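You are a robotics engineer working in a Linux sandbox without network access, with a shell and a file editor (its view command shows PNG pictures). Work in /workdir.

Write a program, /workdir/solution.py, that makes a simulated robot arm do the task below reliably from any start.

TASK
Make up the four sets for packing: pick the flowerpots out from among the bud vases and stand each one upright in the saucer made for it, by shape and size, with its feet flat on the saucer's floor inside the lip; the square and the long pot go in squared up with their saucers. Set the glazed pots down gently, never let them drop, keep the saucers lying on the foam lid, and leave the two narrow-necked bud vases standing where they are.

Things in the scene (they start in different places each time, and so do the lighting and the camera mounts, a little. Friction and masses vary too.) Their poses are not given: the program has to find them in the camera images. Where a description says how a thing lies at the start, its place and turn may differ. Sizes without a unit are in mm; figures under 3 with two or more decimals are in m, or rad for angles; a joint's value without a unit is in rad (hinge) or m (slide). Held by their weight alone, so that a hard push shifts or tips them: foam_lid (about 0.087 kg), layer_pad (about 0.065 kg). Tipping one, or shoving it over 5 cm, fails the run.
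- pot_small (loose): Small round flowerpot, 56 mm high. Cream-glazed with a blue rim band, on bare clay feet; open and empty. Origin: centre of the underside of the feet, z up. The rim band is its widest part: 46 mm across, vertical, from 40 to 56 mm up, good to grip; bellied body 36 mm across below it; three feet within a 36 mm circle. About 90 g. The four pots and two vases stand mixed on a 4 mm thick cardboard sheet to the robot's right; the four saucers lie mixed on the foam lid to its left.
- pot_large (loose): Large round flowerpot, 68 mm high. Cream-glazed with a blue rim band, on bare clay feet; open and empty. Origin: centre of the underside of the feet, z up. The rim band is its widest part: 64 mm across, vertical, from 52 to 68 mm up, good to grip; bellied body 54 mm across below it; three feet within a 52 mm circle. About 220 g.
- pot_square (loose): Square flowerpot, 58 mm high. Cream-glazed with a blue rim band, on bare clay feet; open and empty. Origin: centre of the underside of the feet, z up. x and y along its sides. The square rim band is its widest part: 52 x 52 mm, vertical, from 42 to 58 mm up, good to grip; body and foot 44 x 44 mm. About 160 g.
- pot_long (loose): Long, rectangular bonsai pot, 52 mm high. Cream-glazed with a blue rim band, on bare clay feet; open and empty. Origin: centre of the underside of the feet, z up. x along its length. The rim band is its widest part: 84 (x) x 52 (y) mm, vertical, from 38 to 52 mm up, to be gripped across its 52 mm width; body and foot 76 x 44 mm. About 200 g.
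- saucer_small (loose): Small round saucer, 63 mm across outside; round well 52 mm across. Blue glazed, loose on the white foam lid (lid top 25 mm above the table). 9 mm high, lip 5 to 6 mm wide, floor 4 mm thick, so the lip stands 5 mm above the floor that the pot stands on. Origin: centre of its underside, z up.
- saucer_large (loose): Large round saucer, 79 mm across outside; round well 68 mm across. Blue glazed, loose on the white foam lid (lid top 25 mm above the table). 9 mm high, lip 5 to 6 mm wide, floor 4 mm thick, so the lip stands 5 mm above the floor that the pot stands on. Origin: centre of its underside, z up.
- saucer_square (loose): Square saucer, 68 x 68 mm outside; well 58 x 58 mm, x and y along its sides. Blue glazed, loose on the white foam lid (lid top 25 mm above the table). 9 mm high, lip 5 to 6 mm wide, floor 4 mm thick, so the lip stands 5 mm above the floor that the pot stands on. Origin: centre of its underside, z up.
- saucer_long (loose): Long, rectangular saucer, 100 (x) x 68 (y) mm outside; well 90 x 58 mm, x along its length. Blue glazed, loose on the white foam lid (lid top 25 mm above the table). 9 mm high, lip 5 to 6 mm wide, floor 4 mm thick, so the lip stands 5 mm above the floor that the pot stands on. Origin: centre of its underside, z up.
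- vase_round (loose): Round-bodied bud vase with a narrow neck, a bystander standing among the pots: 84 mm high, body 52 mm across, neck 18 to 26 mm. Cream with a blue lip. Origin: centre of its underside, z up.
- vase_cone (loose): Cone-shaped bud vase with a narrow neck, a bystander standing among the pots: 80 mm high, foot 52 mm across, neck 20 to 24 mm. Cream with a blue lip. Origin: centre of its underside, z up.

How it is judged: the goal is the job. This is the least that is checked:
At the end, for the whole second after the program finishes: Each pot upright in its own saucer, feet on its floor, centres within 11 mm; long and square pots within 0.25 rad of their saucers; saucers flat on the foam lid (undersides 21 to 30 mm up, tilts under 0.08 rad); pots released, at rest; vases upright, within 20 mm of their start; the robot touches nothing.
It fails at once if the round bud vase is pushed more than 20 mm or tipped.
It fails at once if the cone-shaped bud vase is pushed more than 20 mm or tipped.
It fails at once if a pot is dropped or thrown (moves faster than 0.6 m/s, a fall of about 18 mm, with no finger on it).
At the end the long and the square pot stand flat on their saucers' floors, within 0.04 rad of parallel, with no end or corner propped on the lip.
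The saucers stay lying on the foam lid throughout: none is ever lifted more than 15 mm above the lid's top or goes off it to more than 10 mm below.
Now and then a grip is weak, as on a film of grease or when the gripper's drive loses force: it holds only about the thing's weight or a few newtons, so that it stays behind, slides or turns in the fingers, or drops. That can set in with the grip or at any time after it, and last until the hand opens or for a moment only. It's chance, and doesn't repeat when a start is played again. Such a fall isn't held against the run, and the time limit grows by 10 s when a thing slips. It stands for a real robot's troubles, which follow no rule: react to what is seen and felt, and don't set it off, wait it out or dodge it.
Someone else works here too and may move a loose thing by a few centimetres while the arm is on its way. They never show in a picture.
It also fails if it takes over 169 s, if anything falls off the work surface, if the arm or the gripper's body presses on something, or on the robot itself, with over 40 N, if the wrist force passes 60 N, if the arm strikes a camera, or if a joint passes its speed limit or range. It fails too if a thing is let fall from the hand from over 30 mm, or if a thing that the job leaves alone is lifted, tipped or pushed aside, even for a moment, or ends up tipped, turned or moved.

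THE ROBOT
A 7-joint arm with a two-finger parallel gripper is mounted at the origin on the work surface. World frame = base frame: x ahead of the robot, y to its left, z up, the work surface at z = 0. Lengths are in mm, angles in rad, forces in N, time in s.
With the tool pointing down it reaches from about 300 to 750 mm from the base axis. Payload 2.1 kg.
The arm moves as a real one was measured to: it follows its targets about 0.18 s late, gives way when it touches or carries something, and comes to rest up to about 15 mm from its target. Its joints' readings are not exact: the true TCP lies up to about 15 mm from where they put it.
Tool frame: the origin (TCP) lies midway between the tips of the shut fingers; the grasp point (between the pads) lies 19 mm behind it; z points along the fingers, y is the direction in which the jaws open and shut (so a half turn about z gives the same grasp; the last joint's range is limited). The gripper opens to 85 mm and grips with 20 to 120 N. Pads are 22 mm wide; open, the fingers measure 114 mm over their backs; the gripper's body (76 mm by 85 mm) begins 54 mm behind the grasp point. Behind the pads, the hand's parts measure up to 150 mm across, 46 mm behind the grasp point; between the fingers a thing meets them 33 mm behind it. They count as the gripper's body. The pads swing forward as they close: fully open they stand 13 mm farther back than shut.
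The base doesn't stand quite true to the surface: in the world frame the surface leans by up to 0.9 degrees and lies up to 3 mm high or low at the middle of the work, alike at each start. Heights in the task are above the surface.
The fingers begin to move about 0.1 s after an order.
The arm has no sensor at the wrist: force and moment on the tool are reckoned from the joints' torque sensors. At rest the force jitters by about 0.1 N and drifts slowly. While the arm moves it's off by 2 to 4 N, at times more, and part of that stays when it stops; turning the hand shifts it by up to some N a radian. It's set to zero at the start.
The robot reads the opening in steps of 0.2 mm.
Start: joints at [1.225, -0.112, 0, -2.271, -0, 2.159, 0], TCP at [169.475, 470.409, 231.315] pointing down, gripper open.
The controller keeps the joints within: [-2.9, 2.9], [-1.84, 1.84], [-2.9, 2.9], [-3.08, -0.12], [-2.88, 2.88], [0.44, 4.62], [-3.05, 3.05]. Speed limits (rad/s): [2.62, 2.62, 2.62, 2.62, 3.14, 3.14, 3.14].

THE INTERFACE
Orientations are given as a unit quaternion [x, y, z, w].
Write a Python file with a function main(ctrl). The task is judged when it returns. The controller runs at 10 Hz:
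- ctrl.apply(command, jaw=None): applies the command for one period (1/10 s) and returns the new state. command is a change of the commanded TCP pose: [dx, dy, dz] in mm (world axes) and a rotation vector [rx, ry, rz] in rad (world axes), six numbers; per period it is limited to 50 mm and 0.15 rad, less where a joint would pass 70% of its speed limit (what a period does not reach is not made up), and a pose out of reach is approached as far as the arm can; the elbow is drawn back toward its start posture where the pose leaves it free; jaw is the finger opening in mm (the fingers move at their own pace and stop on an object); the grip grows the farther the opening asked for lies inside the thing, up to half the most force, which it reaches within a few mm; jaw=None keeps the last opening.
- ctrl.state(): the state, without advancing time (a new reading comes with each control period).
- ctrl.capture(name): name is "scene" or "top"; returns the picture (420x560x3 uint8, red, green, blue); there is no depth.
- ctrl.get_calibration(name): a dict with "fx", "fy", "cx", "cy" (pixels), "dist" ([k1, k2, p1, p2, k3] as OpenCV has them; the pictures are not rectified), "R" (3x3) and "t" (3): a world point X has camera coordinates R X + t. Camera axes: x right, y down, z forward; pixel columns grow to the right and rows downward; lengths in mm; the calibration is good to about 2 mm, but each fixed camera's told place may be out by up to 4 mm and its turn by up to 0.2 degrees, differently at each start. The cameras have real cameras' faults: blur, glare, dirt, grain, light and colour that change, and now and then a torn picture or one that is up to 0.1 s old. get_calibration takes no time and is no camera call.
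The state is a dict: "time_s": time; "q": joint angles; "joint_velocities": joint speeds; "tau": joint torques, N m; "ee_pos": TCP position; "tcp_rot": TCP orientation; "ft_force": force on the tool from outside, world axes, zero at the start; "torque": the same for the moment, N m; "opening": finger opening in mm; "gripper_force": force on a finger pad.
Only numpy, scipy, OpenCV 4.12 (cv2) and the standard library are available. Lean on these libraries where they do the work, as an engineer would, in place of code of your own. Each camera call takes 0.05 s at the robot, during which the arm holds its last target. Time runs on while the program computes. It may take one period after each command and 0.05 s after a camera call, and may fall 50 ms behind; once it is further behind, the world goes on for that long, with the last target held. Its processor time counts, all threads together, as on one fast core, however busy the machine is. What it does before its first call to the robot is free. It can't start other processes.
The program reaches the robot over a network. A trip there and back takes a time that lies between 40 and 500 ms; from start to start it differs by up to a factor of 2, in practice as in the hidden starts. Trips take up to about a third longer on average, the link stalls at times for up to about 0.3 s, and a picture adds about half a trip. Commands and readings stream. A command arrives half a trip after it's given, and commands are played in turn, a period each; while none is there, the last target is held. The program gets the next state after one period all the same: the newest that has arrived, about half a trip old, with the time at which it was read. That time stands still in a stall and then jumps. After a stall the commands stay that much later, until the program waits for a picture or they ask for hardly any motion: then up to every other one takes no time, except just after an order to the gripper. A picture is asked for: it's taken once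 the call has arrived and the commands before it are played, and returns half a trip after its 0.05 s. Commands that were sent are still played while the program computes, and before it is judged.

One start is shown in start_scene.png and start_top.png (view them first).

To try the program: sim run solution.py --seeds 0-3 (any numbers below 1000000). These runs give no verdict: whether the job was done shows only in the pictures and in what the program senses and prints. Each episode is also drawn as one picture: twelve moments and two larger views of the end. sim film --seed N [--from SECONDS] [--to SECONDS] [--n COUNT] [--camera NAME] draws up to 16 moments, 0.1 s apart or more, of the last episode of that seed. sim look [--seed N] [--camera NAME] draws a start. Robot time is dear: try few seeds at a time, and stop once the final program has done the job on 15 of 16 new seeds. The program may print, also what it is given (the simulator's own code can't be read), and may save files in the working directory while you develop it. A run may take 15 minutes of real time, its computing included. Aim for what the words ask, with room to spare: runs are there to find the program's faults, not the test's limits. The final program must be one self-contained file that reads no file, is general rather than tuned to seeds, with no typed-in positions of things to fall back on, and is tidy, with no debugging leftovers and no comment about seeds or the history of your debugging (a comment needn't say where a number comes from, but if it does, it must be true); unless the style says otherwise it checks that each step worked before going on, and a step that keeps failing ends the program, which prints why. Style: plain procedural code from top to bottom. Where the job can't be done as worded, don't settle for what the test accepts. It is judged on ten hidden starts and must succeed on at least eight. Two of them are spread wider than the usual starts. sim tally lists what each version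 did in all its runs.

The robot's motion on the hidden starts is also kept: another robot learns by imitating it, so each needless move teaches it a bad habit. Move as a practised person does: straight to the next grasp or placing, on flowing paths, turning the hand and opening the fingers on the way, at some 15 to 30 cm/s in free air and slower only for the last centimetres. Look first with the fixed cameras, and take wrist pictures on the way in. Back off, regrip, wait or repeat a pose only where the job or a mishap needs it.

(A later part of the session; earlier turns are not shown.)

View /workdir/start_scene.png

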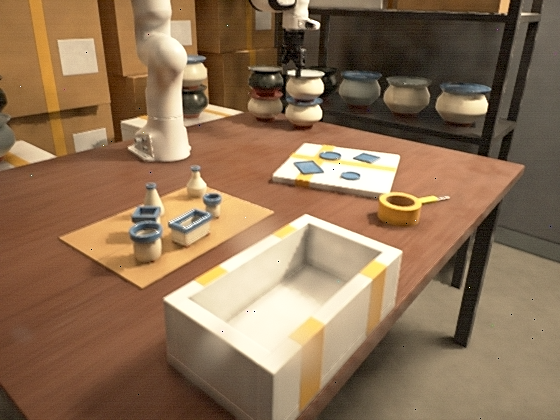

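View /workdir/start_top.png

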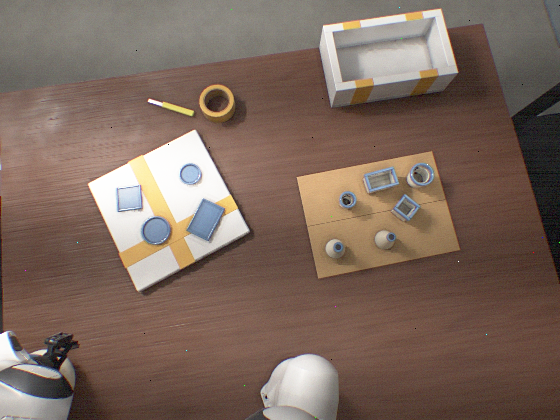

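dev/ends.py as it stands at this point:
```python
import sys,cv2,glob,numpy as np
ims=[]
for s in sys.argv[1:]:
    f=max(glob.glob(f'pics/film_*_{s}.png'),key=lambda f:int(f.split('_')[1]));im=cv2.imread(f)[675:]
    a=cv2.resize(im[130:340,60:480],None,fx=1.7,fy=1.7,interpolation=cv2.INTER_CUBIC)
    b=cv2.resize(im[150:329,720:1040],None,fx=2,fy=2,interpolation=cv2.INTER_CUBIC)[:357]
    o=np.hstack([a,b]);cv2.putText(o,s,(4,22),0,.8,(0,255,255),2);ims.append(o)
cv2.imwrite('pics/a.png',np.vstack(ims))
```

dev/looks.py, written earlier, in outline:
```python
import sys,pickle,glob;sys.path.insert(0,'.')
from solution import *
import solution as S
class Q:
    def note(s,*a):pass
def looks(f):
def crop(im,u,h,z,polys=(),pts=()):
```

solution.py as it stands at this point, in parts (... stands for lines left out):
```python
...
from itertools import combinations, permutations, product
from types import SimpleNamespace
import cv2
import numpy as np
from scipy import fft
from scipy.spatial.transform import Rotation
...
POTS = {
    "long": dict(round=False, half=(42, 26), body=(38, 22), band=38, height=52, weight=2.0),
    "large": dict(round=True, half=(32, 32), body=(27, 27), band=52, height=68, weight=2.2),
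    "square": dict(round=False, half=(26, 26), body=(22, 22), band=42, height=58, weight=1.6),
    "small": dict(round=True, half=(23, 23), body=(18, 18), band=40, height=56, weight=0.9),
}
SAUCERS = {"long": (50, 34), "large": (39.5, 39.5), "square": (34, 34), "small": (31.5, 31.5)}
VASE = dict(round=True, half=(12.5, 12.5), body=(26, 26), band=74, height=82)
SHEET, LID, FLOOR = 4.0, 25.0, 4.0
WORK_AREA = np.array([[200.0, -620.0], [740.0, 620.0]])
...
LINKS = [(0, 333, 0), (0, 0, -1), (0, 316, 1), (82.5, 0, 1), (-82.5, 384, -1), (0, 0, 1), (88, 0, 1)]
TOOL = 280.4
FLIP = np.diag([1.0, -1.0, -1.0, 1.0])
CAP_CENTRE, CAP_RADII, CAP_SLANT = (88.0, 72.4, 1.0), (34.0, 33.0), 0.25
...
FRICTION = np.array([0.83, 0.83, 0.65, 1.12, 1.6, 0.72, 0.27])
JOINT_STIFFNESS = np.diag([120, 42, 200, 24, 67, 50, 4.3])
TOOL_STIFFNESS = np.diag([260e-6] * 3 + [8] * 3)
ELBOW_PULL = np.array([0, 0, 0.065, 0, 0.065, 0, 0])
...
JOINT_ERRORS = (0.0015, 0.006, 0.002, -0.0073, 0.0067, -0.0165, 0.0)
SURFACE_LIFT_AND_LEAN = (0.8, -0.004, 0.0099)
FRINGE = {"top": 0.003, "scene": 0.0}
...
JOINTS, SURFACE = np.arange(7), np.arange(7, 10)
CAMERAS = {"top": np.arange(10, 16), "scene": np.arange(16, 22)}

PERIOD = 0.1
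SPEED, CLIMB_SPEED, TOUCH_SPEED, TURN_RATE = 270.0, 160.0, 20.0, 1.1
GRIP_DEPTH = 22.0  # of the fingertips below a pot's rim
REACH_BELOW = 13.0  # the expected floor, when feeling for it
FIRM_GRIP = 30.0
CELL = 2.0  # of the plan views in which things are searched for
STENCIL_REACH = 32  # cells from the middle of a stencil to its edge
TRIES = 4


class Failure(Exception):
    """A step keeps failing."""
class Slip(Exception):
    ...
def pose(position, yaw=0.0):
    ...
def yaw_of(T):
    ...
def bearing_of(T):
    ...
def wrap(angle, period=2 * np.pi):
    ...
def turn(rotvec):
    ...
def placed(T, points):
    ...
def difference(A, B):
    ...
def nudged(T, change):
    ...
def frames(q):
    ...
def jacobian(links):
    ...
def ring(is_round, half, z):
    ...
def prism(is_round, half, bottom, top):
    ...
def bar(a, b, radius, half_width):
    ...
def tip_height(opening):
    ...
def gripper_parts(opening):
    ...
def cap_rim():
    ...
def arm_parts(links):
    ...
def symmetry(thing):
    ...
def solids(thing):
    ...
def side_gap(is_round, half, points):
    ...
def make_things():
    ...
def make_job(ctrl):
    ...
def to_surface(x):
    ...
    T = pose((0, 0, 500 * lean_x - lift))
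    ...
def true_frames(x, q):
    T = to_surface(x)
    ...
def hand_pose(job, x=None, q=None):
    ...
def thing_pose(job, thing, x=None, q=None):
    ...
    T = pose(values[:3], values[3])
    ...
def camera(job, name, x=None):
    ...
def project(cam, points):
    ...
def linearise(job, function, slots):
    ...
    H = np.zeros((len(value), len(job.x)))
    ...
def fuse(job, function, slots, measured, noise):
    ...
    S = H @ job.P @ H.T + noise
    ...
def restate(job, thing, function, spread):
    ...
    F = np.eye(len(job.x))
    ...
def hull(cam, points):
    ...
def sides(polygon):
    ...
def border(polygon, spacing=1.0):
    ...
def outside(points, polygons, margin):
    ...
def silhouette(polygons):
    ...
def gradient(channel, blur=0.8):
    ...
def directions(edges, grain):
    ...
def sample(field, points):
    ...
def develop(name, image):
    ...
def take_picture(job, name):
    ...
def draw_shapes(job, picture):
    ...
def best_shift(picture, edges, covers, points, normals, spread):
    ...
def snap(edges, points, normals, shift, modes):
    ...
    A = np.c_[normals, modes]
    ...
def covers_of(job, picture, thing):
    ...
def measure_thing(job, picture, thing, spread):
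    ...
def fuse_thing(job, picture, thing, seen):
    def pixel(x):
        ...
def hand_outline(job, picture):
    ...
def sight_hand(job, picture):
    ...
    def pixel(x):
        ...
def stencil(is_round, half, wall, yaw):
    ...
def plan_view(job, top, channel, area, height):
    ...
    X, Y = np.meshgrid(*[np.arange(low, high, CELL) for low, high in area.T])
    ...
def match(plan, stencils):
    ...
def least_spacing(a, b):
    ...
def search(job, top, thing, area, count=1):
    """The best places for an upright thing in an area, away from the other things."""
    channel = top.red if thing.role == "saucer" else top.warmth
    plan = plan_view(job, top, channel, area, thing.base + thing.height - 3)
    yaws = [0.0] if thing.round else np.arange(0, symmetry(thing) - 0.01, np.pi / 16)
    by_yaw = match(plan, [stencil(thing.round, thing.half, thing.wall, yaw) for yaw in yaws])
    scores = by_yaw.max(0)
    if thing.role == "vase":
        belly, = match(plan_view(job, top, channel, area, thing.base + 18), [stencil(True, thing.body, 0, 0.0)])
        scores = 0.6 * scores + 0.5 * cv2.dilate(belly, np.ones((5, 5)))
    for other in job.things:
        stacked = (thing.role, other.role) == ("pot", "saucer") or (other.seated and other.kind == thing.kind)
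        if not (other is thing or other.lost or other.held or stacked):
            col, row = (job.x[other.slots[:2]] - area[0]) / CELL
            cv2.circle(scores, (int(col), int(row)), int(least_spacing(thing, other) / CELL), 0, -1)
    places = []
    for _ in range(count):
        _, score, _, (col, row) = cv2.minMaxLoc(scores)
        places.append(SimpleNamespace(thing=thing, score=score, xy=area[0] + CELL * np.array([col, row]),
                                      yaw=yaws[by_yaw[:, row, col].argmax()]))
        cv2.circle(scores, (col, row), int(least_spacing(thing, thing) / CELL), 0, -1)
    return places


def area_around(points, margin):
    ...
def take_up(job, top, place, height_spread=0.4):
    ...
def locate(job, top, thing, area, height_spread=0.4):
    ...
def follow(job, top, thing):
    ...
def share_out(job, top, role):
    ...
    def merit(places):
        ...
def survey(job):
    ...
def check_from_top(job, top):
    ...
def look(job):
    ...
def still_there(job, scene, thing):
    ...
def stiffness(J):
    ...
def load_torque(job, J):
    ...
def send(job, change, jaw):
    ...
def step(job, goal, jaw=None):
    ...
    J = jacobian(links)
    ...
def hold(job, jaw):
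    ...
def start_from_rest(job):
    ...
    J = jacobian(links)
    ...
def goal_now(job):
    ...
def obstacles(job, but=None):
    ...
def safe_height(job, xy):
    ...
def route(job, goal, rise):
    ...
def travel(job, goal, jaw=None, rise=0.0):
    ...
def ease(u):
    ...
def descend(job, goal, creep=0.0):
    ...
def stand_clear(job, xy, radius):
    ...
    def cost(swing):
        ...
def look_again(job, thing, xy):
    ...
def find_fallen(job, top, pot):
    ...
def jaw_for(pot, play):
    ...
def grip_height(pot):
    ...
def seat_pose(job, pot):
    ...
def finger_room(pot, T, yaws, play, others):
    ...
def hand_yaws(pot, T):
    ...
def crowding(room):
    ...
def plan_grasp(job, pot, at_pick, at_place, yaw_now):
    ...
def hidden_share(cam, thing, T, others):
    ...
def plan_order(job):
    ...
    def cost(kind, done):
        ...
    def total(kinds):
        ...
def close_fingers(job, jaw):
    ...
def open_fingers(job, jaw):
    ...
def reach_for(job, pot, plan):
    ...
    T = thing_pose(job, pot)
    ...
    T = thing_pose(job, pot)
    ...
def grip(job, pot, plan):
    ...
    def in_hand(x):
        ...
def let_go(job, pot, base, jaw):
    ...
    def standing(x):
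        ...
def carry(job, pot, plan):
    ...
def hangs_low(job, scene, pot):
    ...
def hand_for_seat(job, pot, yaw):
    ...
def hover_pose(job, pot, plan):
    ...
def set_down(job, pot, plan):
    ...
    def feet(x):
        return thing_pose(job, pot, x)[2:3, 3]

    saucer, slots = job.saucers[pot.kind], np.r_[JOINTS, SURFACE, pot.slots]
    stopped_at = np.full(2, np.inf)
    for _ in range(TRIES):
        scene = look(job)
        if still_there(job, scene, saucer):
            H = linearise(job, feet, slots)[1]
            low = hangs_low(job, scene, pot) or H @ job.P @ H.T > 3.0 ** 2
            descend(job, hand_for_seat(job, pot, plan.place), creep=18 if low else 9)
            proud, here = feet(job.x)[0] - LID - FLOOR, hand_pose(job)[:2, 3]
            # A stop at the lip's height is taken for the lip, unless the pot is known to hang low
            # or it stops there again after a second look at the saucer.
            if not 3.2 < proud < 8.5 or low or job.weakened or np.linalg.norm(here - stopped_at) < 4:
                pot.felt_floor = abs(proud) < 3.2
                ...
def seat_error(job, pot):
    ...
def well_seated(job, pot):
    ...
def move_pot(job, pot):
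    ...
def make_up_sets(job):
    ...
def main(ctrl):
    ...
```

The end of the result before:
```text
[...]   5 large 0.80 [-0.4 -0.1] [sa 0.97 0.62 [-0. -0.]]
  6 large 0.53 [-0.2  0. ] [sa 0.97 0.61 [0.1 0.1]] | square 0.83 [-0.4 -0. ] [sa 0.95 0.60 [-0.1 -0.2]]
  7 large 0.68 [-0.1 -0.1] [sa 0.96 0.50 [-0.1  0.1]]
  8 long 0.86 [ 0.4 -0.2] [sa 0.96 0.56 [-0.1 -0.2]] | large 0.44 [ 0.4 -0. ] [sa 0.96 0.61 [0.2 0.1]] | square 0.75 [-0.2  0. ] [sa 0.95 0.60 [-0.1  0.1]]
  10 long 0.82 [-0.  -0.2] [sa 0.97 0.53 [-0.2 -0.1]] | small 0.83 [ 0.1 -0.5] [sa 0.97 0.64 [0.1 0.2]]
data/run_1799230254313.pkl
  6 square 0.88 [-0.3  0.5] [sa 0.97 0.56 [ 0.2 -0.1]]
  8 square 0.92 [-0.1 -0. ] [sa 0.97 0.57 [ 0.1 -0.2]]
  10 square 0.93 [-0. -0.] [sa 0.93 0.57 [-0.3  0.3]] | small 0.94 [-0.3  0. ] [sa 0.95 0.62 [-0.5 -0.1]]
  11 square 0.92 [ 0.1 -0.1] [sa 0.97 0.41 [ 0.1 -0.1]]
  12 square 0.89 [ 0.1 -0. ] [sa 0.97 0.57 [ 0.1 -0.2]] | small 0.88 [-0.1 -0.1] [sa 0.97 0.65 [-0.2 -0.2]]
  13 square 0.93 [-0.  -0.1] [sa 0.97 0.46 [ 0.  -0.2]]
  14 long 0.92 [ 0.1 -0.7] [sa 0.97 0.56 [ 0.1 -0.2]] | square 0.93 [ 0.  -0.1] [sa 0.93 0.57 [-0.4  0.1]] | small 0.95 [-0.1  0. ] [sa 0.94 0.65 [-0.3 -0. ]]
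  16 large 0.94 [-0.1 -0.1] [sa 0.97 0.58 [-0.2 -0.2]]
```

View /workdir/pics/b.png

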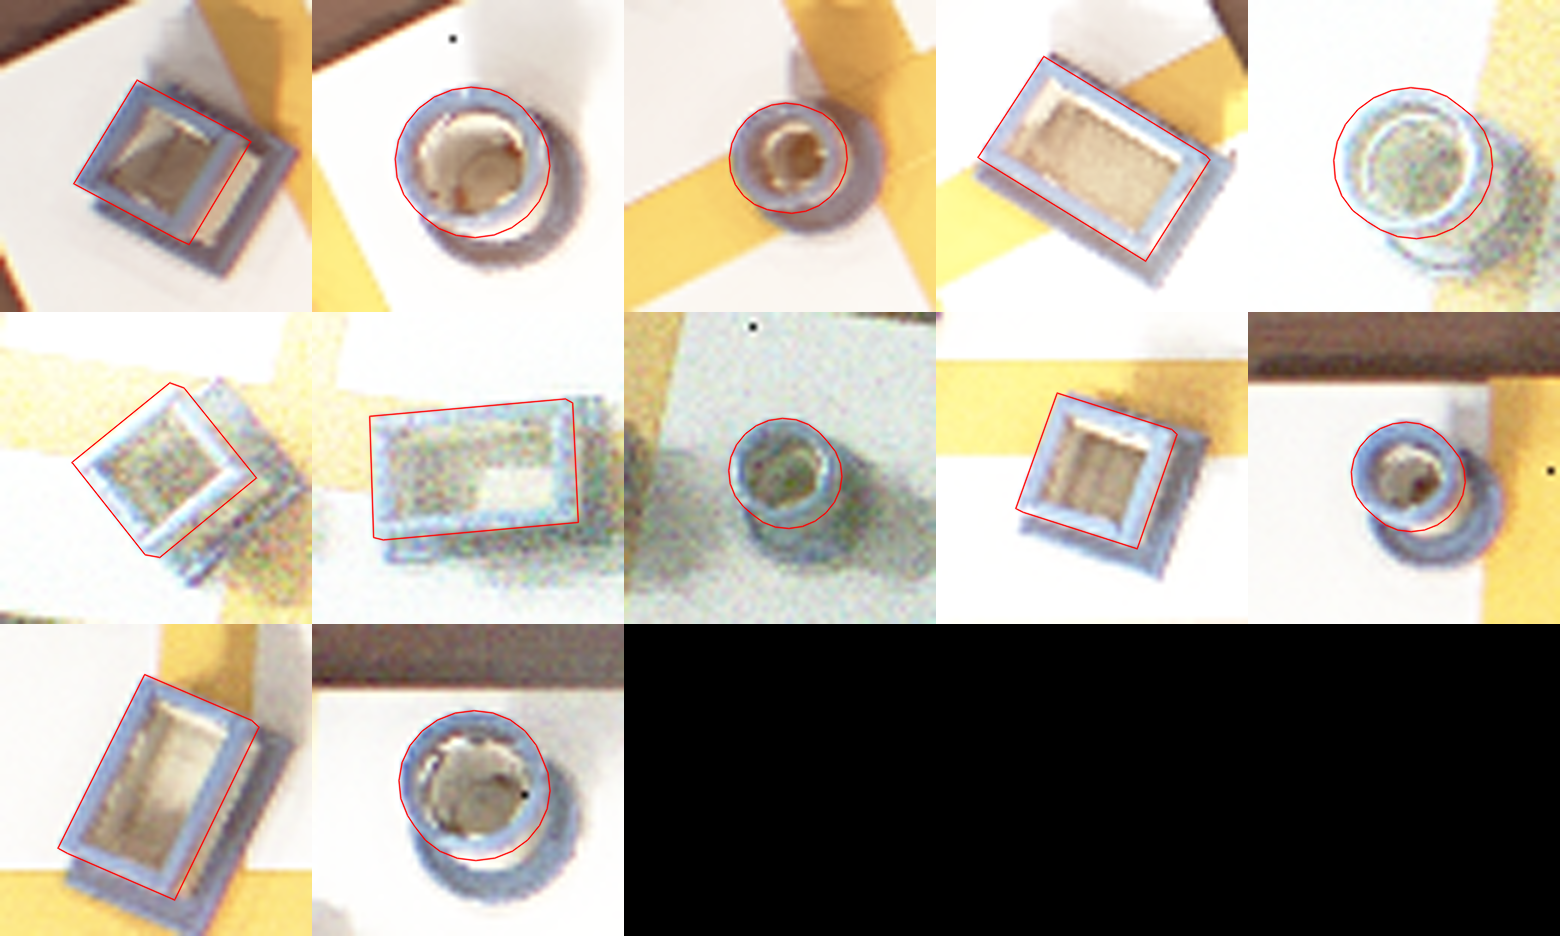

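```bash
cd /workdir && python - <<'E'
s=open('solution.py').read()
def rep(old,new):
    global s
    assert s.count(old)==1,old
    s=s.replace(old,new)
rep('''        stacked = (thing.role, other.role) == ("pot", "saucer") or (other.seated and other.kind == thing.kind)
        if not (other is thing or other.lost or other.held or stacked):
''','''        if (thing.role, other.role) == ("pot", "saucer"):
            stacked = thing.lost or other.kind == thing.kind  # a fallen pot may stand on any saucer
        else:
            stacked = other.seated and other.kind == thing.kind
        if not (other is thing or other.lost or other.held or stacked):
''')
rep('if not 3.2 < proud < 8.5 or','if not ON_FLOOR < proud < 8.5 or')
rep('abs(proud) < 3.2','abs(proud) < ON_FLOOR')
rep('''FIRM_GRIP = 30.0
''','''ON_FLOOR = 2.8  # a touch within this of the expected height is the saucer's floor, not its lip
FIRM_GRIP = 30.0
''')
open('solution.py','w').write(s)
E
awk 'length>120{print FNR": "length}' solution.py; python -m pyflakes solution.py; sim run solution.py --seeds 110-113; python dev/ends.py 110 111 112 113
```

View /workdir/pics/a.png

```text
seed 110: ran (48.2 s, 0.96 s of it while the program computed)
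  peaks (forces smoothed over 0.04 s; joint_speed as a share of its limit): {'wrist_N': 13.52, 'joint_speed': 0.25}
  printed:
    the grip on the small pot is weak
    the long pot stands in its saucer, 1.8 mm off centre and 0.001 rad from square
    the large pot stands in its saucer, 0.4 mm off centre
    the square pot stands in its saucer, 0.6 mm off centre and 0.001 rad from square
    the small pot stands in its saucer, 1.3 mm off centre
seed 111: ran (46.61 s, 0.82 s of it while the program computed)
  peaks (forces smoothed over 0.04 s; joint_speed as a share of its limit): {'wrist_N': 11.29, 'joint_speed': 0.49}
  printed:
    the long pot stands in its saucer, 0.4 mm off centre and 0.003 rad from square
    the large pot stands in its saucer, 0.6 mm off centre
    the square pot stands in its saucer, 1.0 mm off centre and 0.000 rad from square
    the small pot stands in its saucer, 1.1 mm off centre
seed 112: ran (48.31 s, 0.78 s of it while the program computed)
  peaks (forces smoothed over 0.04 s; joint_speed as a share of its limit): {'wrist_N': 14.1, 'joint_speed': 0.3}
  printed:
    the grip on the square pot is weak
    the long pot stands in its saucer, 2.4 mm off centre and 0.011 rad from square
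    the large pot stands in its saucer, 1.6 mm off centre
    the square pot stands in its saucer, 1.1 mm off centre and 0.001 rad from square
    the small pot stands in its saucer, 1.1 mm off centre
seed 113: ran (51.98 s, 0.8 s of it while the program computed)
  peaks (forces smoothed over 0.04 s; joint_speed as a share of its limit): {'wrist_N': 9.71, 'joint_speed': 0.37}
  printed:
    the long pot stands in its saucer, 2.7 mm off centre and 0.003 rad from square
    the large pot stands in its saucer, 0.4 mm off centre
    the square pot stands in its saucer, 0.6 mm off centre and 0.005 rad from square
    the small pot stands in its saucer, 2.1 mm off centre
seed 110 drawn, picture: /workdir/pics/film_52_110.png
seed 111 drawn, picture: /workdir/pics/film_52_111.png
seed 112 drawn, picture: /workdir/pics/film_52_112.png
seed 113 drawn, picture: /workdir/pics/film_52_113.png
4 run
```

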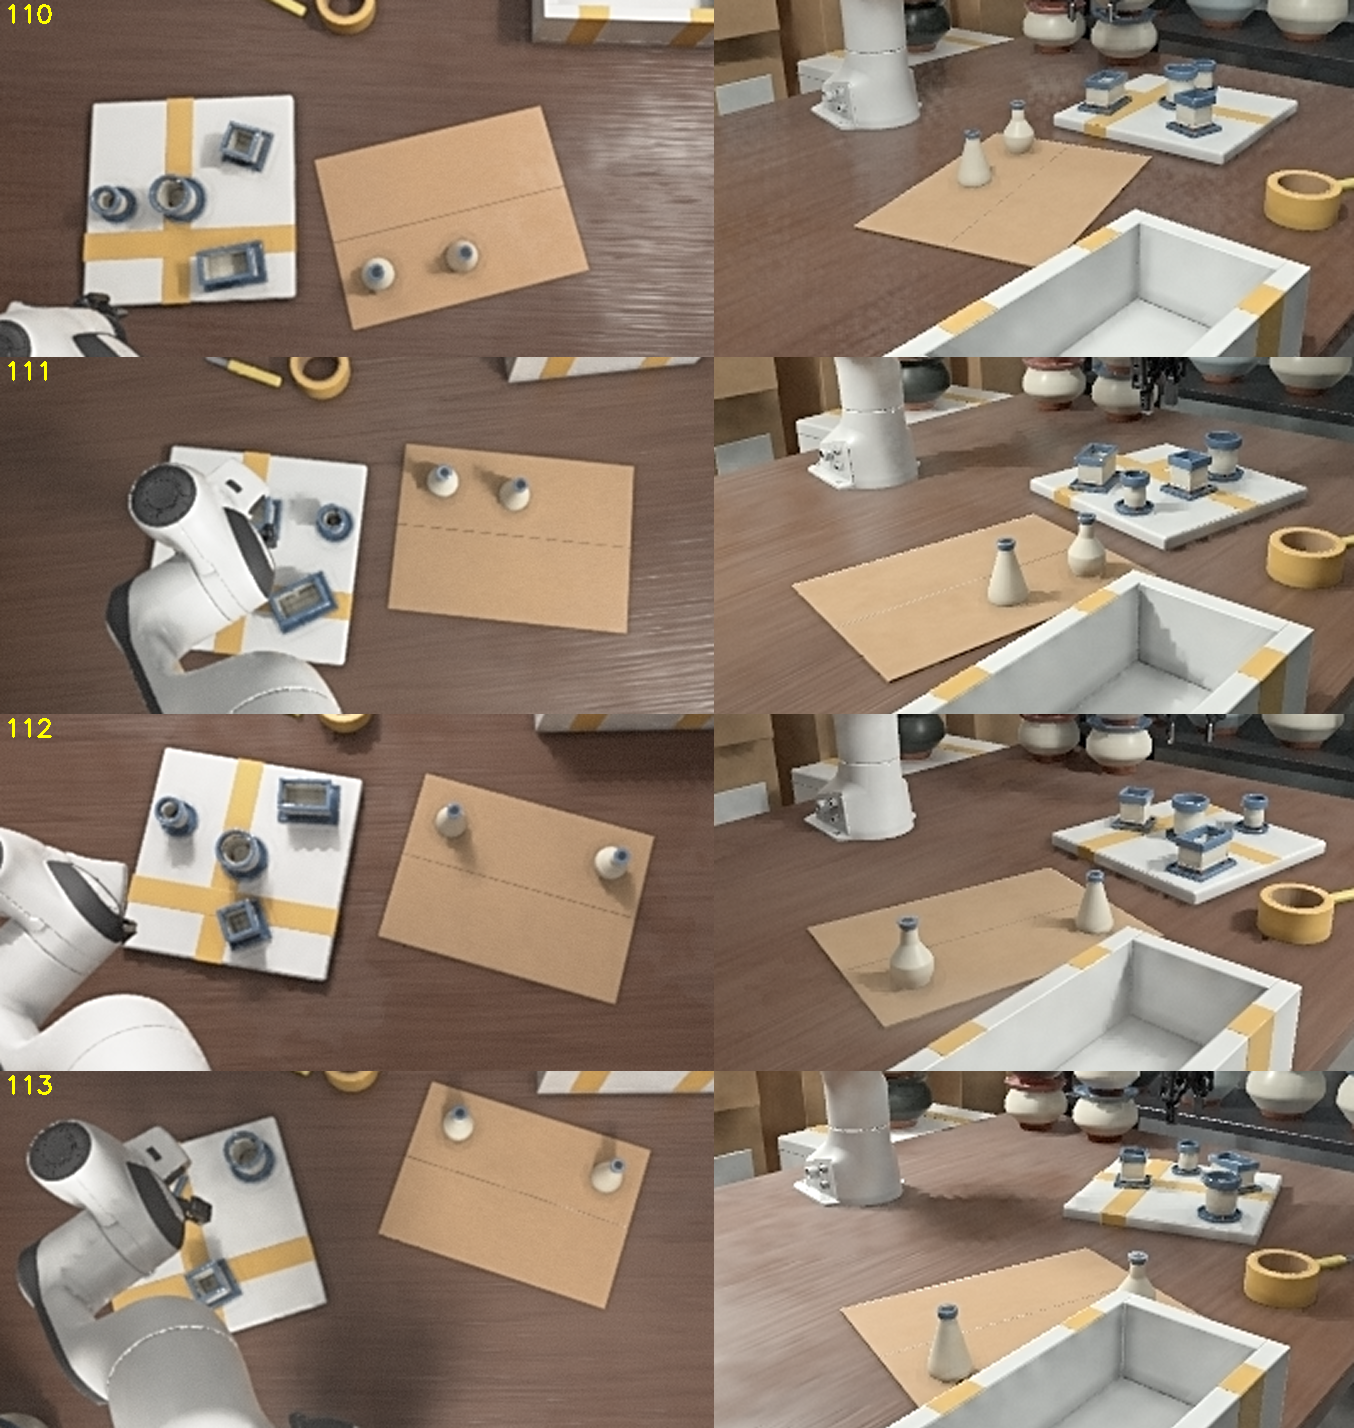

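```bash
cd /workdir && OMP_NUM_THREADS=1 python - <<'E'
import pickle,glob,numpy as np
L=pickle.load(open(sorted(glob.glob('data/run_*'))[-1],'rb'))
for e in L:
    if e[0]=='apply':
        s=e[-1]
        if 24.2<s['time_s']<27.6: print('%.1f z%.1f op%.1f g%.0f jaw %s'%(s['time_s'],s['ee_pos'][2],s['opening'],s['gripper_force'],e[2]),end=' | ')
E
echo; sim run solution.py --seeds 114-117; python dev/ends.py 114 115 116 117
```

View /workdir/pics/a.png

```text
24.3 z37.2 op71.9 g0 jaw 32 | 24.4 z37.2 op71.9 g0 jaw 32 | 24.5 z37.6 op61.5 g0 jaw 32 | 24.6 z37.8 op50.4 g0 jaw 32 | 24.7 z39.2 op43.5 g62 jaw 32 | 24.8 z38.7 op43.5 g62 jaw 32 | 24.9 z38.3 op44.0 g29 jaw None | 25.0 z38.1 op44.2 g16 jaw None | 25.1 z38.2 op44.4 g16 jaw None | 25.2 z38.2 op44.4 g16 jaw None | 25.3 z38.1 op44.4 g16 jaw None | 25.4 z38.1 op44.4 g16 jaw None | 25.5 z38.0 op44.4 g16 jaw None | 25.6 z38.0 op44.4 g16 jaw None | 25.7 z38.0 op44.4 g16 jaw None | 25.8 z37.9 op44.4 g16 jaw 72.0 | 25.9 z37.9 op44.4 g16 jaw 72.0 | 26.0 z37.8 op50.2 g0 jaw 72.0 | 26.1 z37.7 op68.2 g0 jaw 72.0 | 26.2 z37.6 op71.9 g0 jaw 32 | 26.3 z37.5 op71.9 g0 jaw 32 | 26.4 z37.4 op62.6 g0 jaw 32 | 26.5 z37.3 op47.7 g0 jaw 32 | 26.6 z38.1 op43.5 g61 jaw 32 | 26.7 z37.9 op43.5 g61 jaw 32 | 26.8 z37.8 op43.5 g61 jaw None | 26.9 z37.8 op43.5 g61 jaw None | 27.0 z37.6 op43.5 g61 jaw None | 27.0 z37.6 op43.5 g61 jaw None | 27.0 z37.6 op43.5 g61 jaw None | 27.3 z45.4 op43.5 g61 jaw None | 27.4 z48.5 op43.5 g61 jaw None | 27.5 z54.3 op43.5 g61 jaw None | 27.6 z64.7 op43.5 g61 jaw None | 
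seed 114: ran (49.71 s, 0.74 s of it while the program computed)
  peaks (forces smoothed over 0.04 s; joint_speed as a share of its limit): {'wrist_N': 10.95, 'joint_speed': 0.53}
  printed:
    the long pot stands in its saucer, 1.7 mm off centre and 0.012 rad from square
    the large pot stands in its saucer, 1.4 mm off centre
    the square pot stands in its saucer, 3.2 mm off centre and 0.000 rad from square
    the small pot stands in its saucer, 0.8 mm off centre
seed 115: ran (49.28 s, 0.7 s of it while the program computed)
  peaks (forces smoothed over 0.04 s; joint_speed as a share of its limit): {'wrist_N': 12.42, 'joint_speed': 0.34}
  printed:
    the long pot stands in its saucer, 3.2 mm off centre and 0.001 rad from square
    the large pot stands in its saucer, 0.6 mm off centre
    the square pot stands in its saucer, 0.9 mm off centre and 0.002 rad from square
    the small pot stands in its saucer, 1.5 mm off centre
seed 116: ran (56.81 s, 1.03 s of it while the program computed)
  peaks (forces smoothed over 0.04 s; joint_speed as a share of its limit): {'wrist_N': 10.11, 'joint_speed': 0.33}
  printed:
    the long pot stands in its saucer, 2.2 mm off centre and 0.005 rad from square
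    the large pot stands in its saucer, 1.3 mm off centre
    the square pot stands in its saucer, 2.3 mm off centre and 0.002 rad from square
    the small pot stands in its saucer, 2.7 mm off centre
seed 117: ran (51.09 s, 0.79 s of it while the program computed)
  peaks (forces smoothed over 0.04 s; joint_speed as a share of its limit): {'wrist_N': 11.17, 'joint_speed': 0.32}
  printed:
    the long pot stands in its saucer, 1.4 mm off centre and 0.009 rad from square
    the large pot stands in its saucer, 0.7 mm off centre
    the square pot stands in its saucer, 1.8 mm off centre and 0.010 rad from square
    the small pot stands in its saucer, 4.0 mm off centre
seed 114 drawn, picture: /workdir/pics/film_56_114.png
seed 115 drawn, picture: /workdir/pics/film_56_115.png
seed 116 drawn, picture: /workdir/pics/film_56_116.png
seed 117 drawn, picture: /workdir/pics/film_56_117.png
4 run
```

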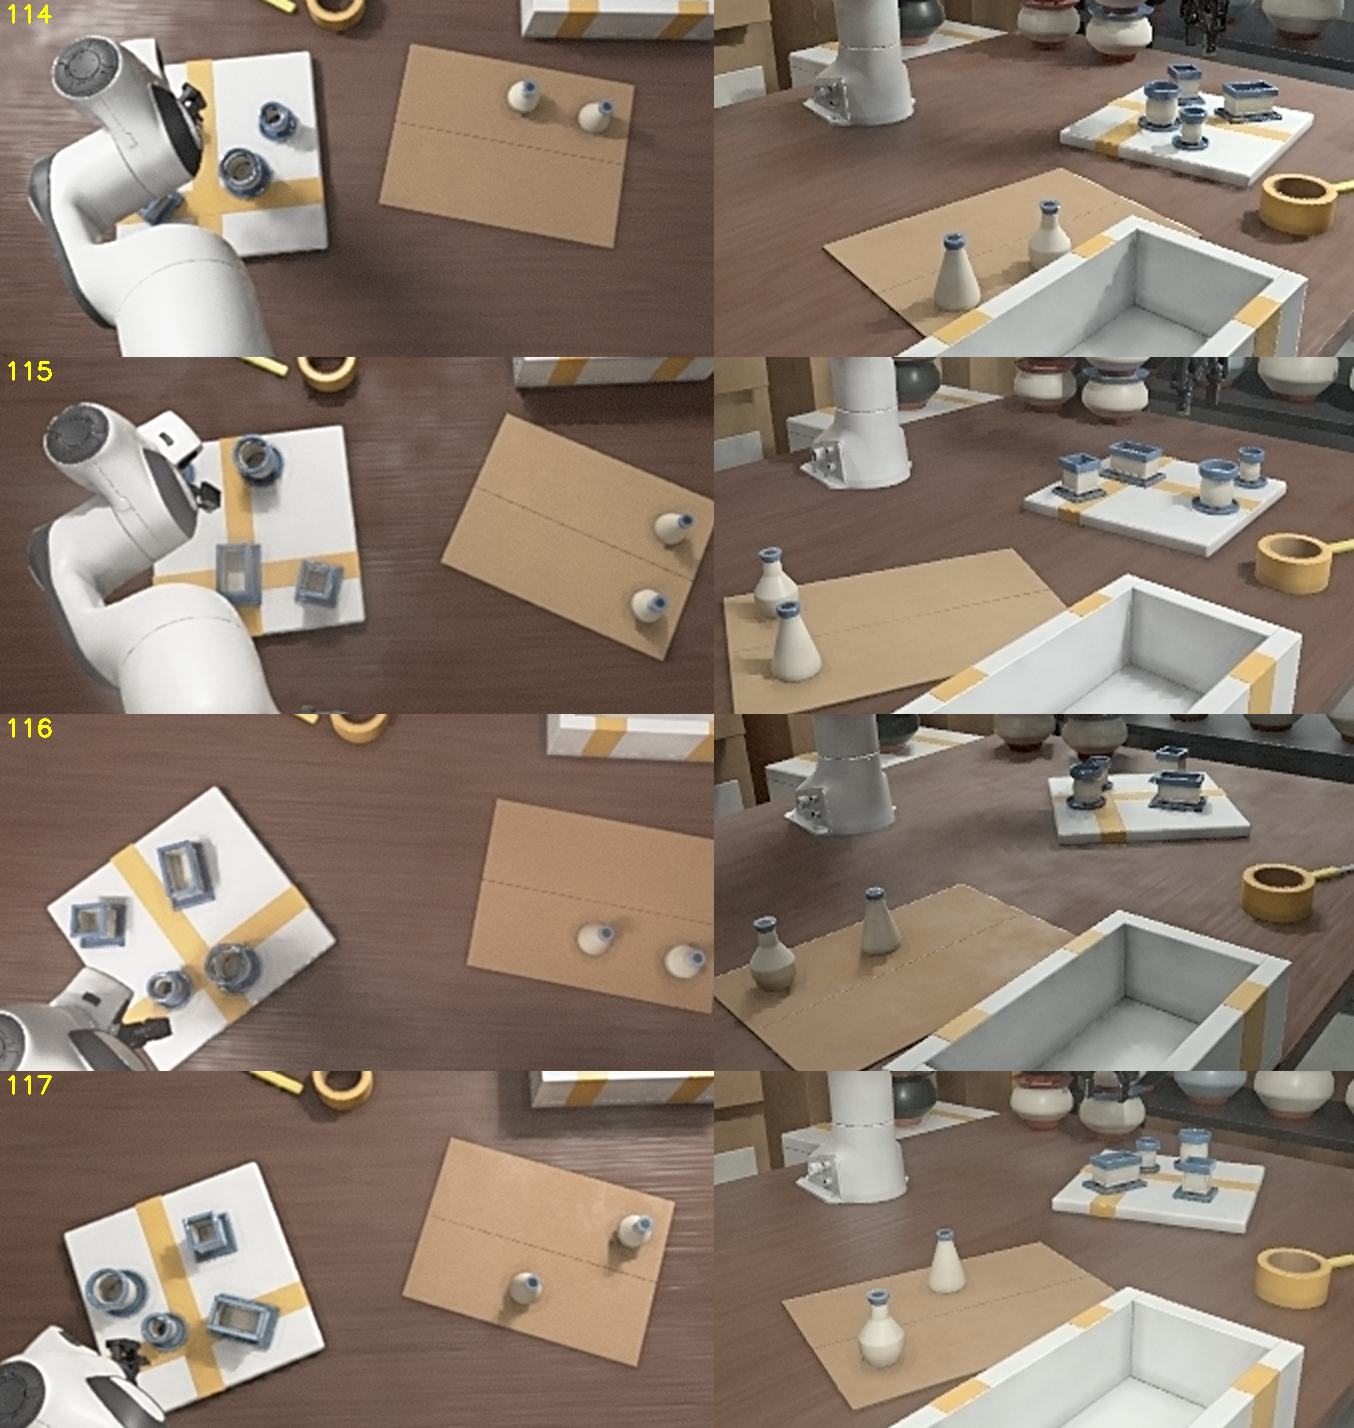

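```bash
cd /workdir && sim run solution.py --seeds 118-121; python dev/ends.py 118 119 120 121
```

View /workdir/pics/a.png

```text
seed 118: ran (61.41 s, 0.92 s of it while the program computed)
  peaks (forces smoothed over 0.04 s; joint_speed as a share of its limit): {'wrist_N': 11.64, 'joint_speed': 0.44}
  printed:
    the large pot stopped 4 mm above its saucer's floor
    the square pot seems to have been moved
    the long pot stands in its saucer, 3.9 mm off centre and 0.008 rad from square
    the large pot stands in its saucer, 1.5 mm off centre
    the square pot stands in its saucer, 2.0 mm off centre and 0.007 rad from square
    the small pot stands in its saucer, 2.3 mm off centre
seed 119: ran (54.04 s, 0.99 s of it while the program computed)
  peaks (forces smoothed over 0.04 s; joint_speed as a share of its limit): {'wrist_N': 11.48, 'joint_speed': 0.27}
  printed:
    the grip on the square pot is weak
    the long pot stands in its saucer, 2.1 mm off centre and 0.004 rad from square
    the large pot stands in its saucer, 1.3 mm off centre
    the square pot stands in its saucer, 1.9 mm off centre and 0.005 rad from square
    the small pot stands in its saucer, 0.8 mm off centre
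seed 120: ran (51.11 s, 0.65 s of it while the program computed)
  peaks (forces smoothed over 0.04 s; joint_speed as a share of its limit): {'wrist_N': 10.84, 'joint_speed': 0.29}
  printed:
    the long pot stands in its saucer, 1.0 mm off centre and 0.010 rad from square
    the large pot stands in its saucer, 1.3 mm off centre
    the square pot stands in its saucer, 1.1 mm off centre and 0.014 rad from square
    the small pot stands in its saucer, 0.9 mm off centre
seed 121: ran (49.03 s, 0.76 s of it while the program computed)
  peaks (forces smoothed over 0.04 s; joint_speed as a share of its limit): {'wrist_N': 10.41, 'joint_speed': 0.3}
  printed:
    the grip on the small pot is weak
    the long pot stands in its saucer, 0.8 mm off centre and 0.003 rad from square
    the large pot stands in its saucer, 0.5 mm off centre
    the square pot stands in its saucer, 2.2 mm off centre and 0.007 rad from square
    the small pot stands in its saucer, 1.5 mm off centre
seed 118 drawn, picture: /workdir/pics/film_60_118.png
seed 119 drawn, picture: /workdir/pics/film_60_119.png
seed 120 drawn, picture: /workdir/pics/film_60_120.png
seed 121 drawn, picture: /workdir/pics/film_60_121.png
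4 run
```

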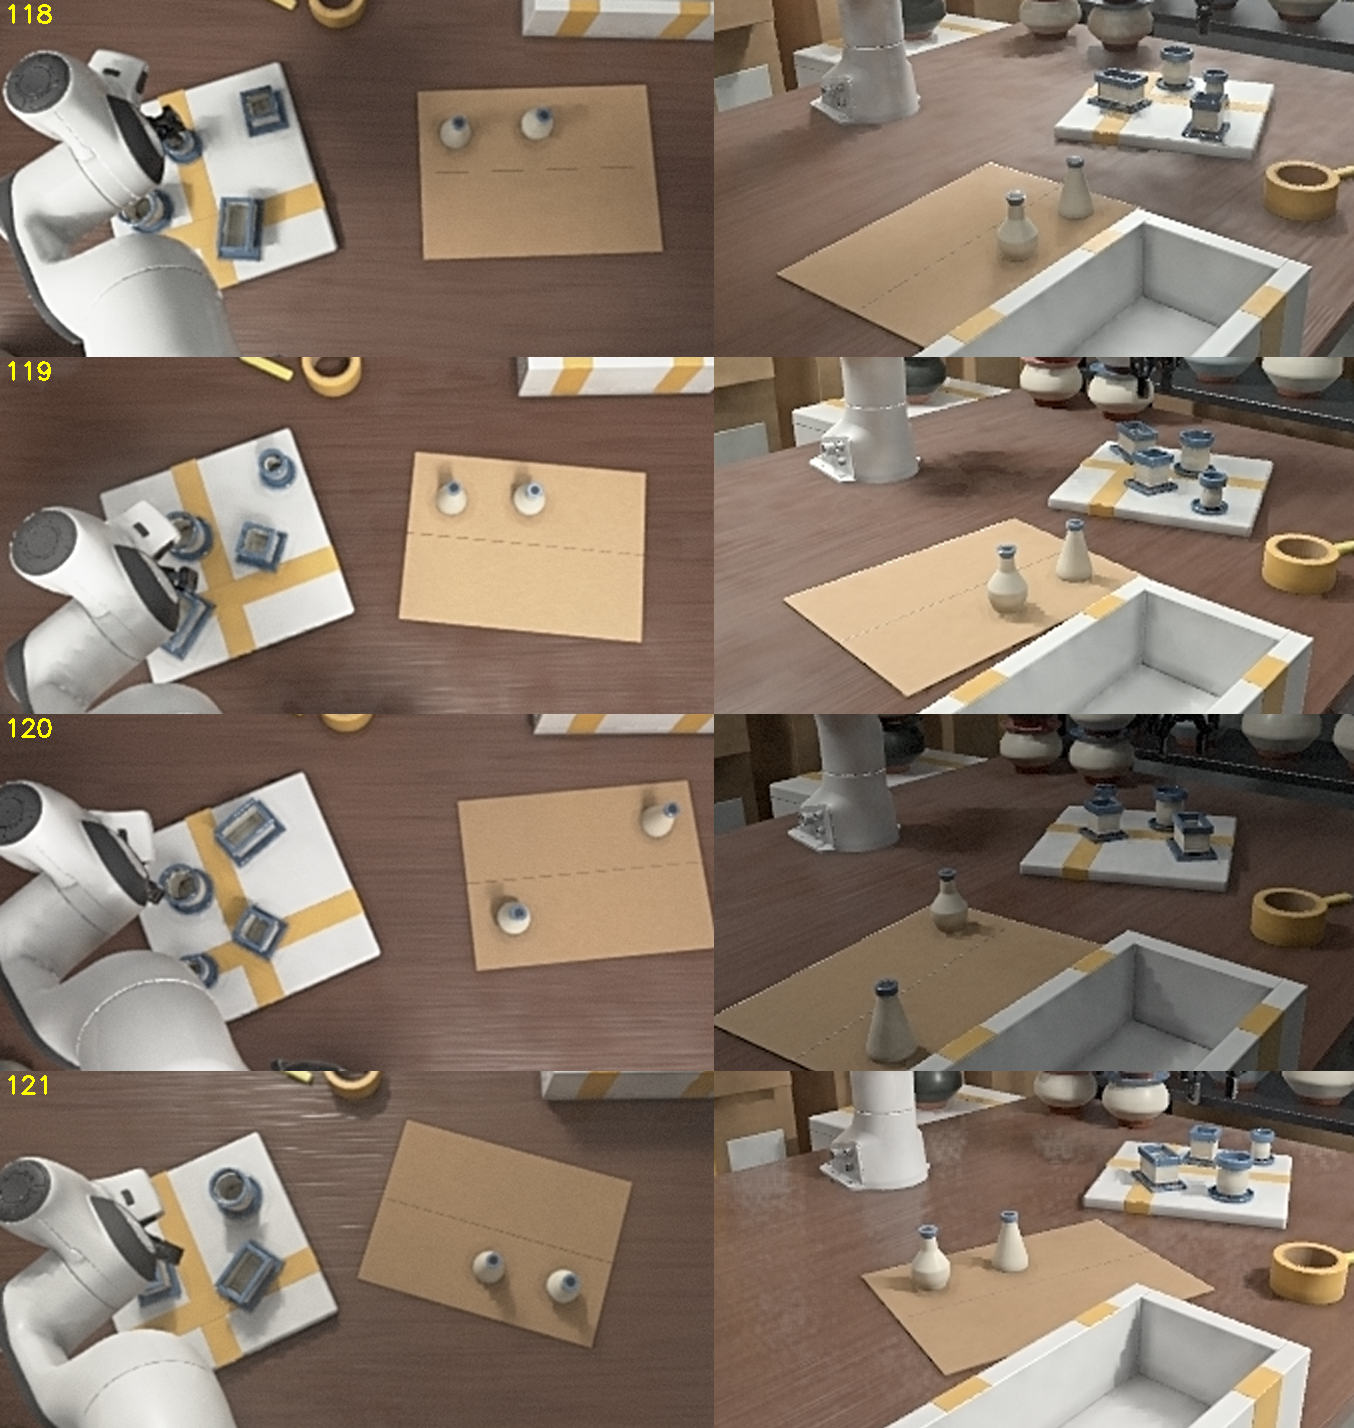

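```bash
cd /workdir && sim film --seed 118 --from 60 --to 62 --n 1 --camera scene; OMP_NUM_THREADS=1 python - <<'E'
import sys;sys.path.insert(0,'dev')
from looks import *
fs=sorted(glob.glob('data/run_*'))
for f in fs[-23:]:
    L=pickle.load(open(f,'rb'));job=None;o={}
    for e in L:
        if e[0]=='note' and e[1]=='job': job=SimpleNamespace(**e[2])
        if e[0]=='note' and e[1]=='touch' and job.holding: o.setdefault(job.holding.kind,[]).append('%+.1f@%s'%(-e[4][2],(-e[4][:2]).round(1)))
    p=job.pots['large']
    print(f[-10:-4],'large',o.get('large'),'final',(job.x[p.slots]-job.x[job.saucers['large'].slots])[:2].round(1) if p.seated and p.views['top'] else None,[e[2] for e in L if e[0]=='note' and e[1]=='print' and ('stopped' in e[2] or 'large pot stands' in e[2])])
E
```

View /workdir/pics/film_60_118.png

```text
picture: /workdir/pics/part_2_118.png
384657 large ['-1.6@[ 0.2 -0.3]'] final [-0.2 -0.9] ['the large pot stands in its saucer, 0.9 mm off centre']
385483 large ['-1.2@[0.4 1.1]'] final [-0.7  0.1] ['the large pot stands in its saucer, 0.6 mm off centre']
416749 large ['+0.3@[ 1.6 -0.4]'] final [0.9 0.5] ['the large pot stands in its saucer, 1.1 mm off centre']
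419174 large ['-0.8@[0.6 0. ]'] final [-0.2 -0.3] ["the long pot stopped 6 mm above its saucer's floor", 'the large pot stands in its saucer, 0.3 mm off centre']
502743 large ['+0.2@[0.1 0.2]'] final [0.1 0.6] ['the large pot stands in its saucer, 0.6 mm off centre']
521990 large ['-0.0@[ 1.  -0.7]'] final [ 1.7 -1.3] ['the large pot stands in its saucer, 2.2 mm off centre']
846604 large ['-1.9@[0.2 0. ]'] final [0.1 0.8] ['the large pot stands in its saucer, 0.8 mm off centre']
848014 large ['-1.6@[0.3 0.8]'] final [-0.5  1. ] ['the large pot stands in its saucer, 1.1 mm off centre']
862010 large ['-1.7@[0.4 0.5]'] final [ 1.8 -0.3] ['the large pot stands in its saucer, 1.8 mm off centre']
962729 large ['-2.1@[0.9 0.6]'] final [-0.7  0.8] ['the large pot stands in its saucer, 1.0 mm off centre']
966582 large ['-0.5@[-0.2  0.9]'] final [0.3 0.1] ['the large pot stands in its saucer, 0.4 mm off centre']
969305 large ['-2.1@[-0.1 -0.3]'] final [-0.3 -0.5] ['the large pot stands in its saucer, 0.6 mm off centre']
975143 large ['-2.3@[-0.9 -0.5]'] final [-0. -2.] ['the large pot stands in its saucer, 2.2 mm off centre']
141124 large ['-4.9@[-0.3  1. ]'] final [2.6 1.4] ['the large pot stands in its saucer, 2.9 mm off centre']
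522351 large ['-0.7@[1.  0.7]'] final [2.  1.7] ['the large pot stands in its saucer, 2.7 mm off centre']
528032 large ['+0.2@[0.3 0.1]'] final None ['the large pot stands in its saucer, 0.8 mm off centre']
740890 large ['+4.6@[ 1.1 -0.5]', '+4.1@[-0.2  1.7]'] final [-1.2 -1. ] ["the large pot stopped 5 mm above its saucer's floor", 'the large pot stands in its saucer, 1.6 mm off centre']
753840 large ['+1.8@[0.3 0.3]'] final [0.8 1.4] ['the large pot stands in its saucer, 1.6 mm off centre']
133571 large ['+6.0@[ 0.9 -0.9]', '+6.4@[ 1.  -0.7]'] final [0.9 1. ] ["the large pot stopped 6 mm above its saucer's floor", 'the large pot stands in its saucer, 1.4 mm off centre']
138309 large ['+0.9@[ 2.2 -0.1]'] final [1.3 1.1] ['the large pot stands in its saucer, 1.8 mm off centre']
208087 large ['-2.0@[-0.2 -0. ]'] final [-1.4 -0.1] ['the large pot stands in its saucer, 1.5 mm off centre']
212315 large ['+3.2@[ 1.9 -1.7]', '-1.6@[ 0.6 -0.9]'] final [1.8 1.3] ["the large pot stopped 3 mm above its saucer's floor", 'the large pot stands in its saucer, 2.2 mm off centre']
254313 large ['-0.7@[ 0.1 -0.2]'] final None ['the large pot stands in its saucer, 0.6 mm off centre']
```

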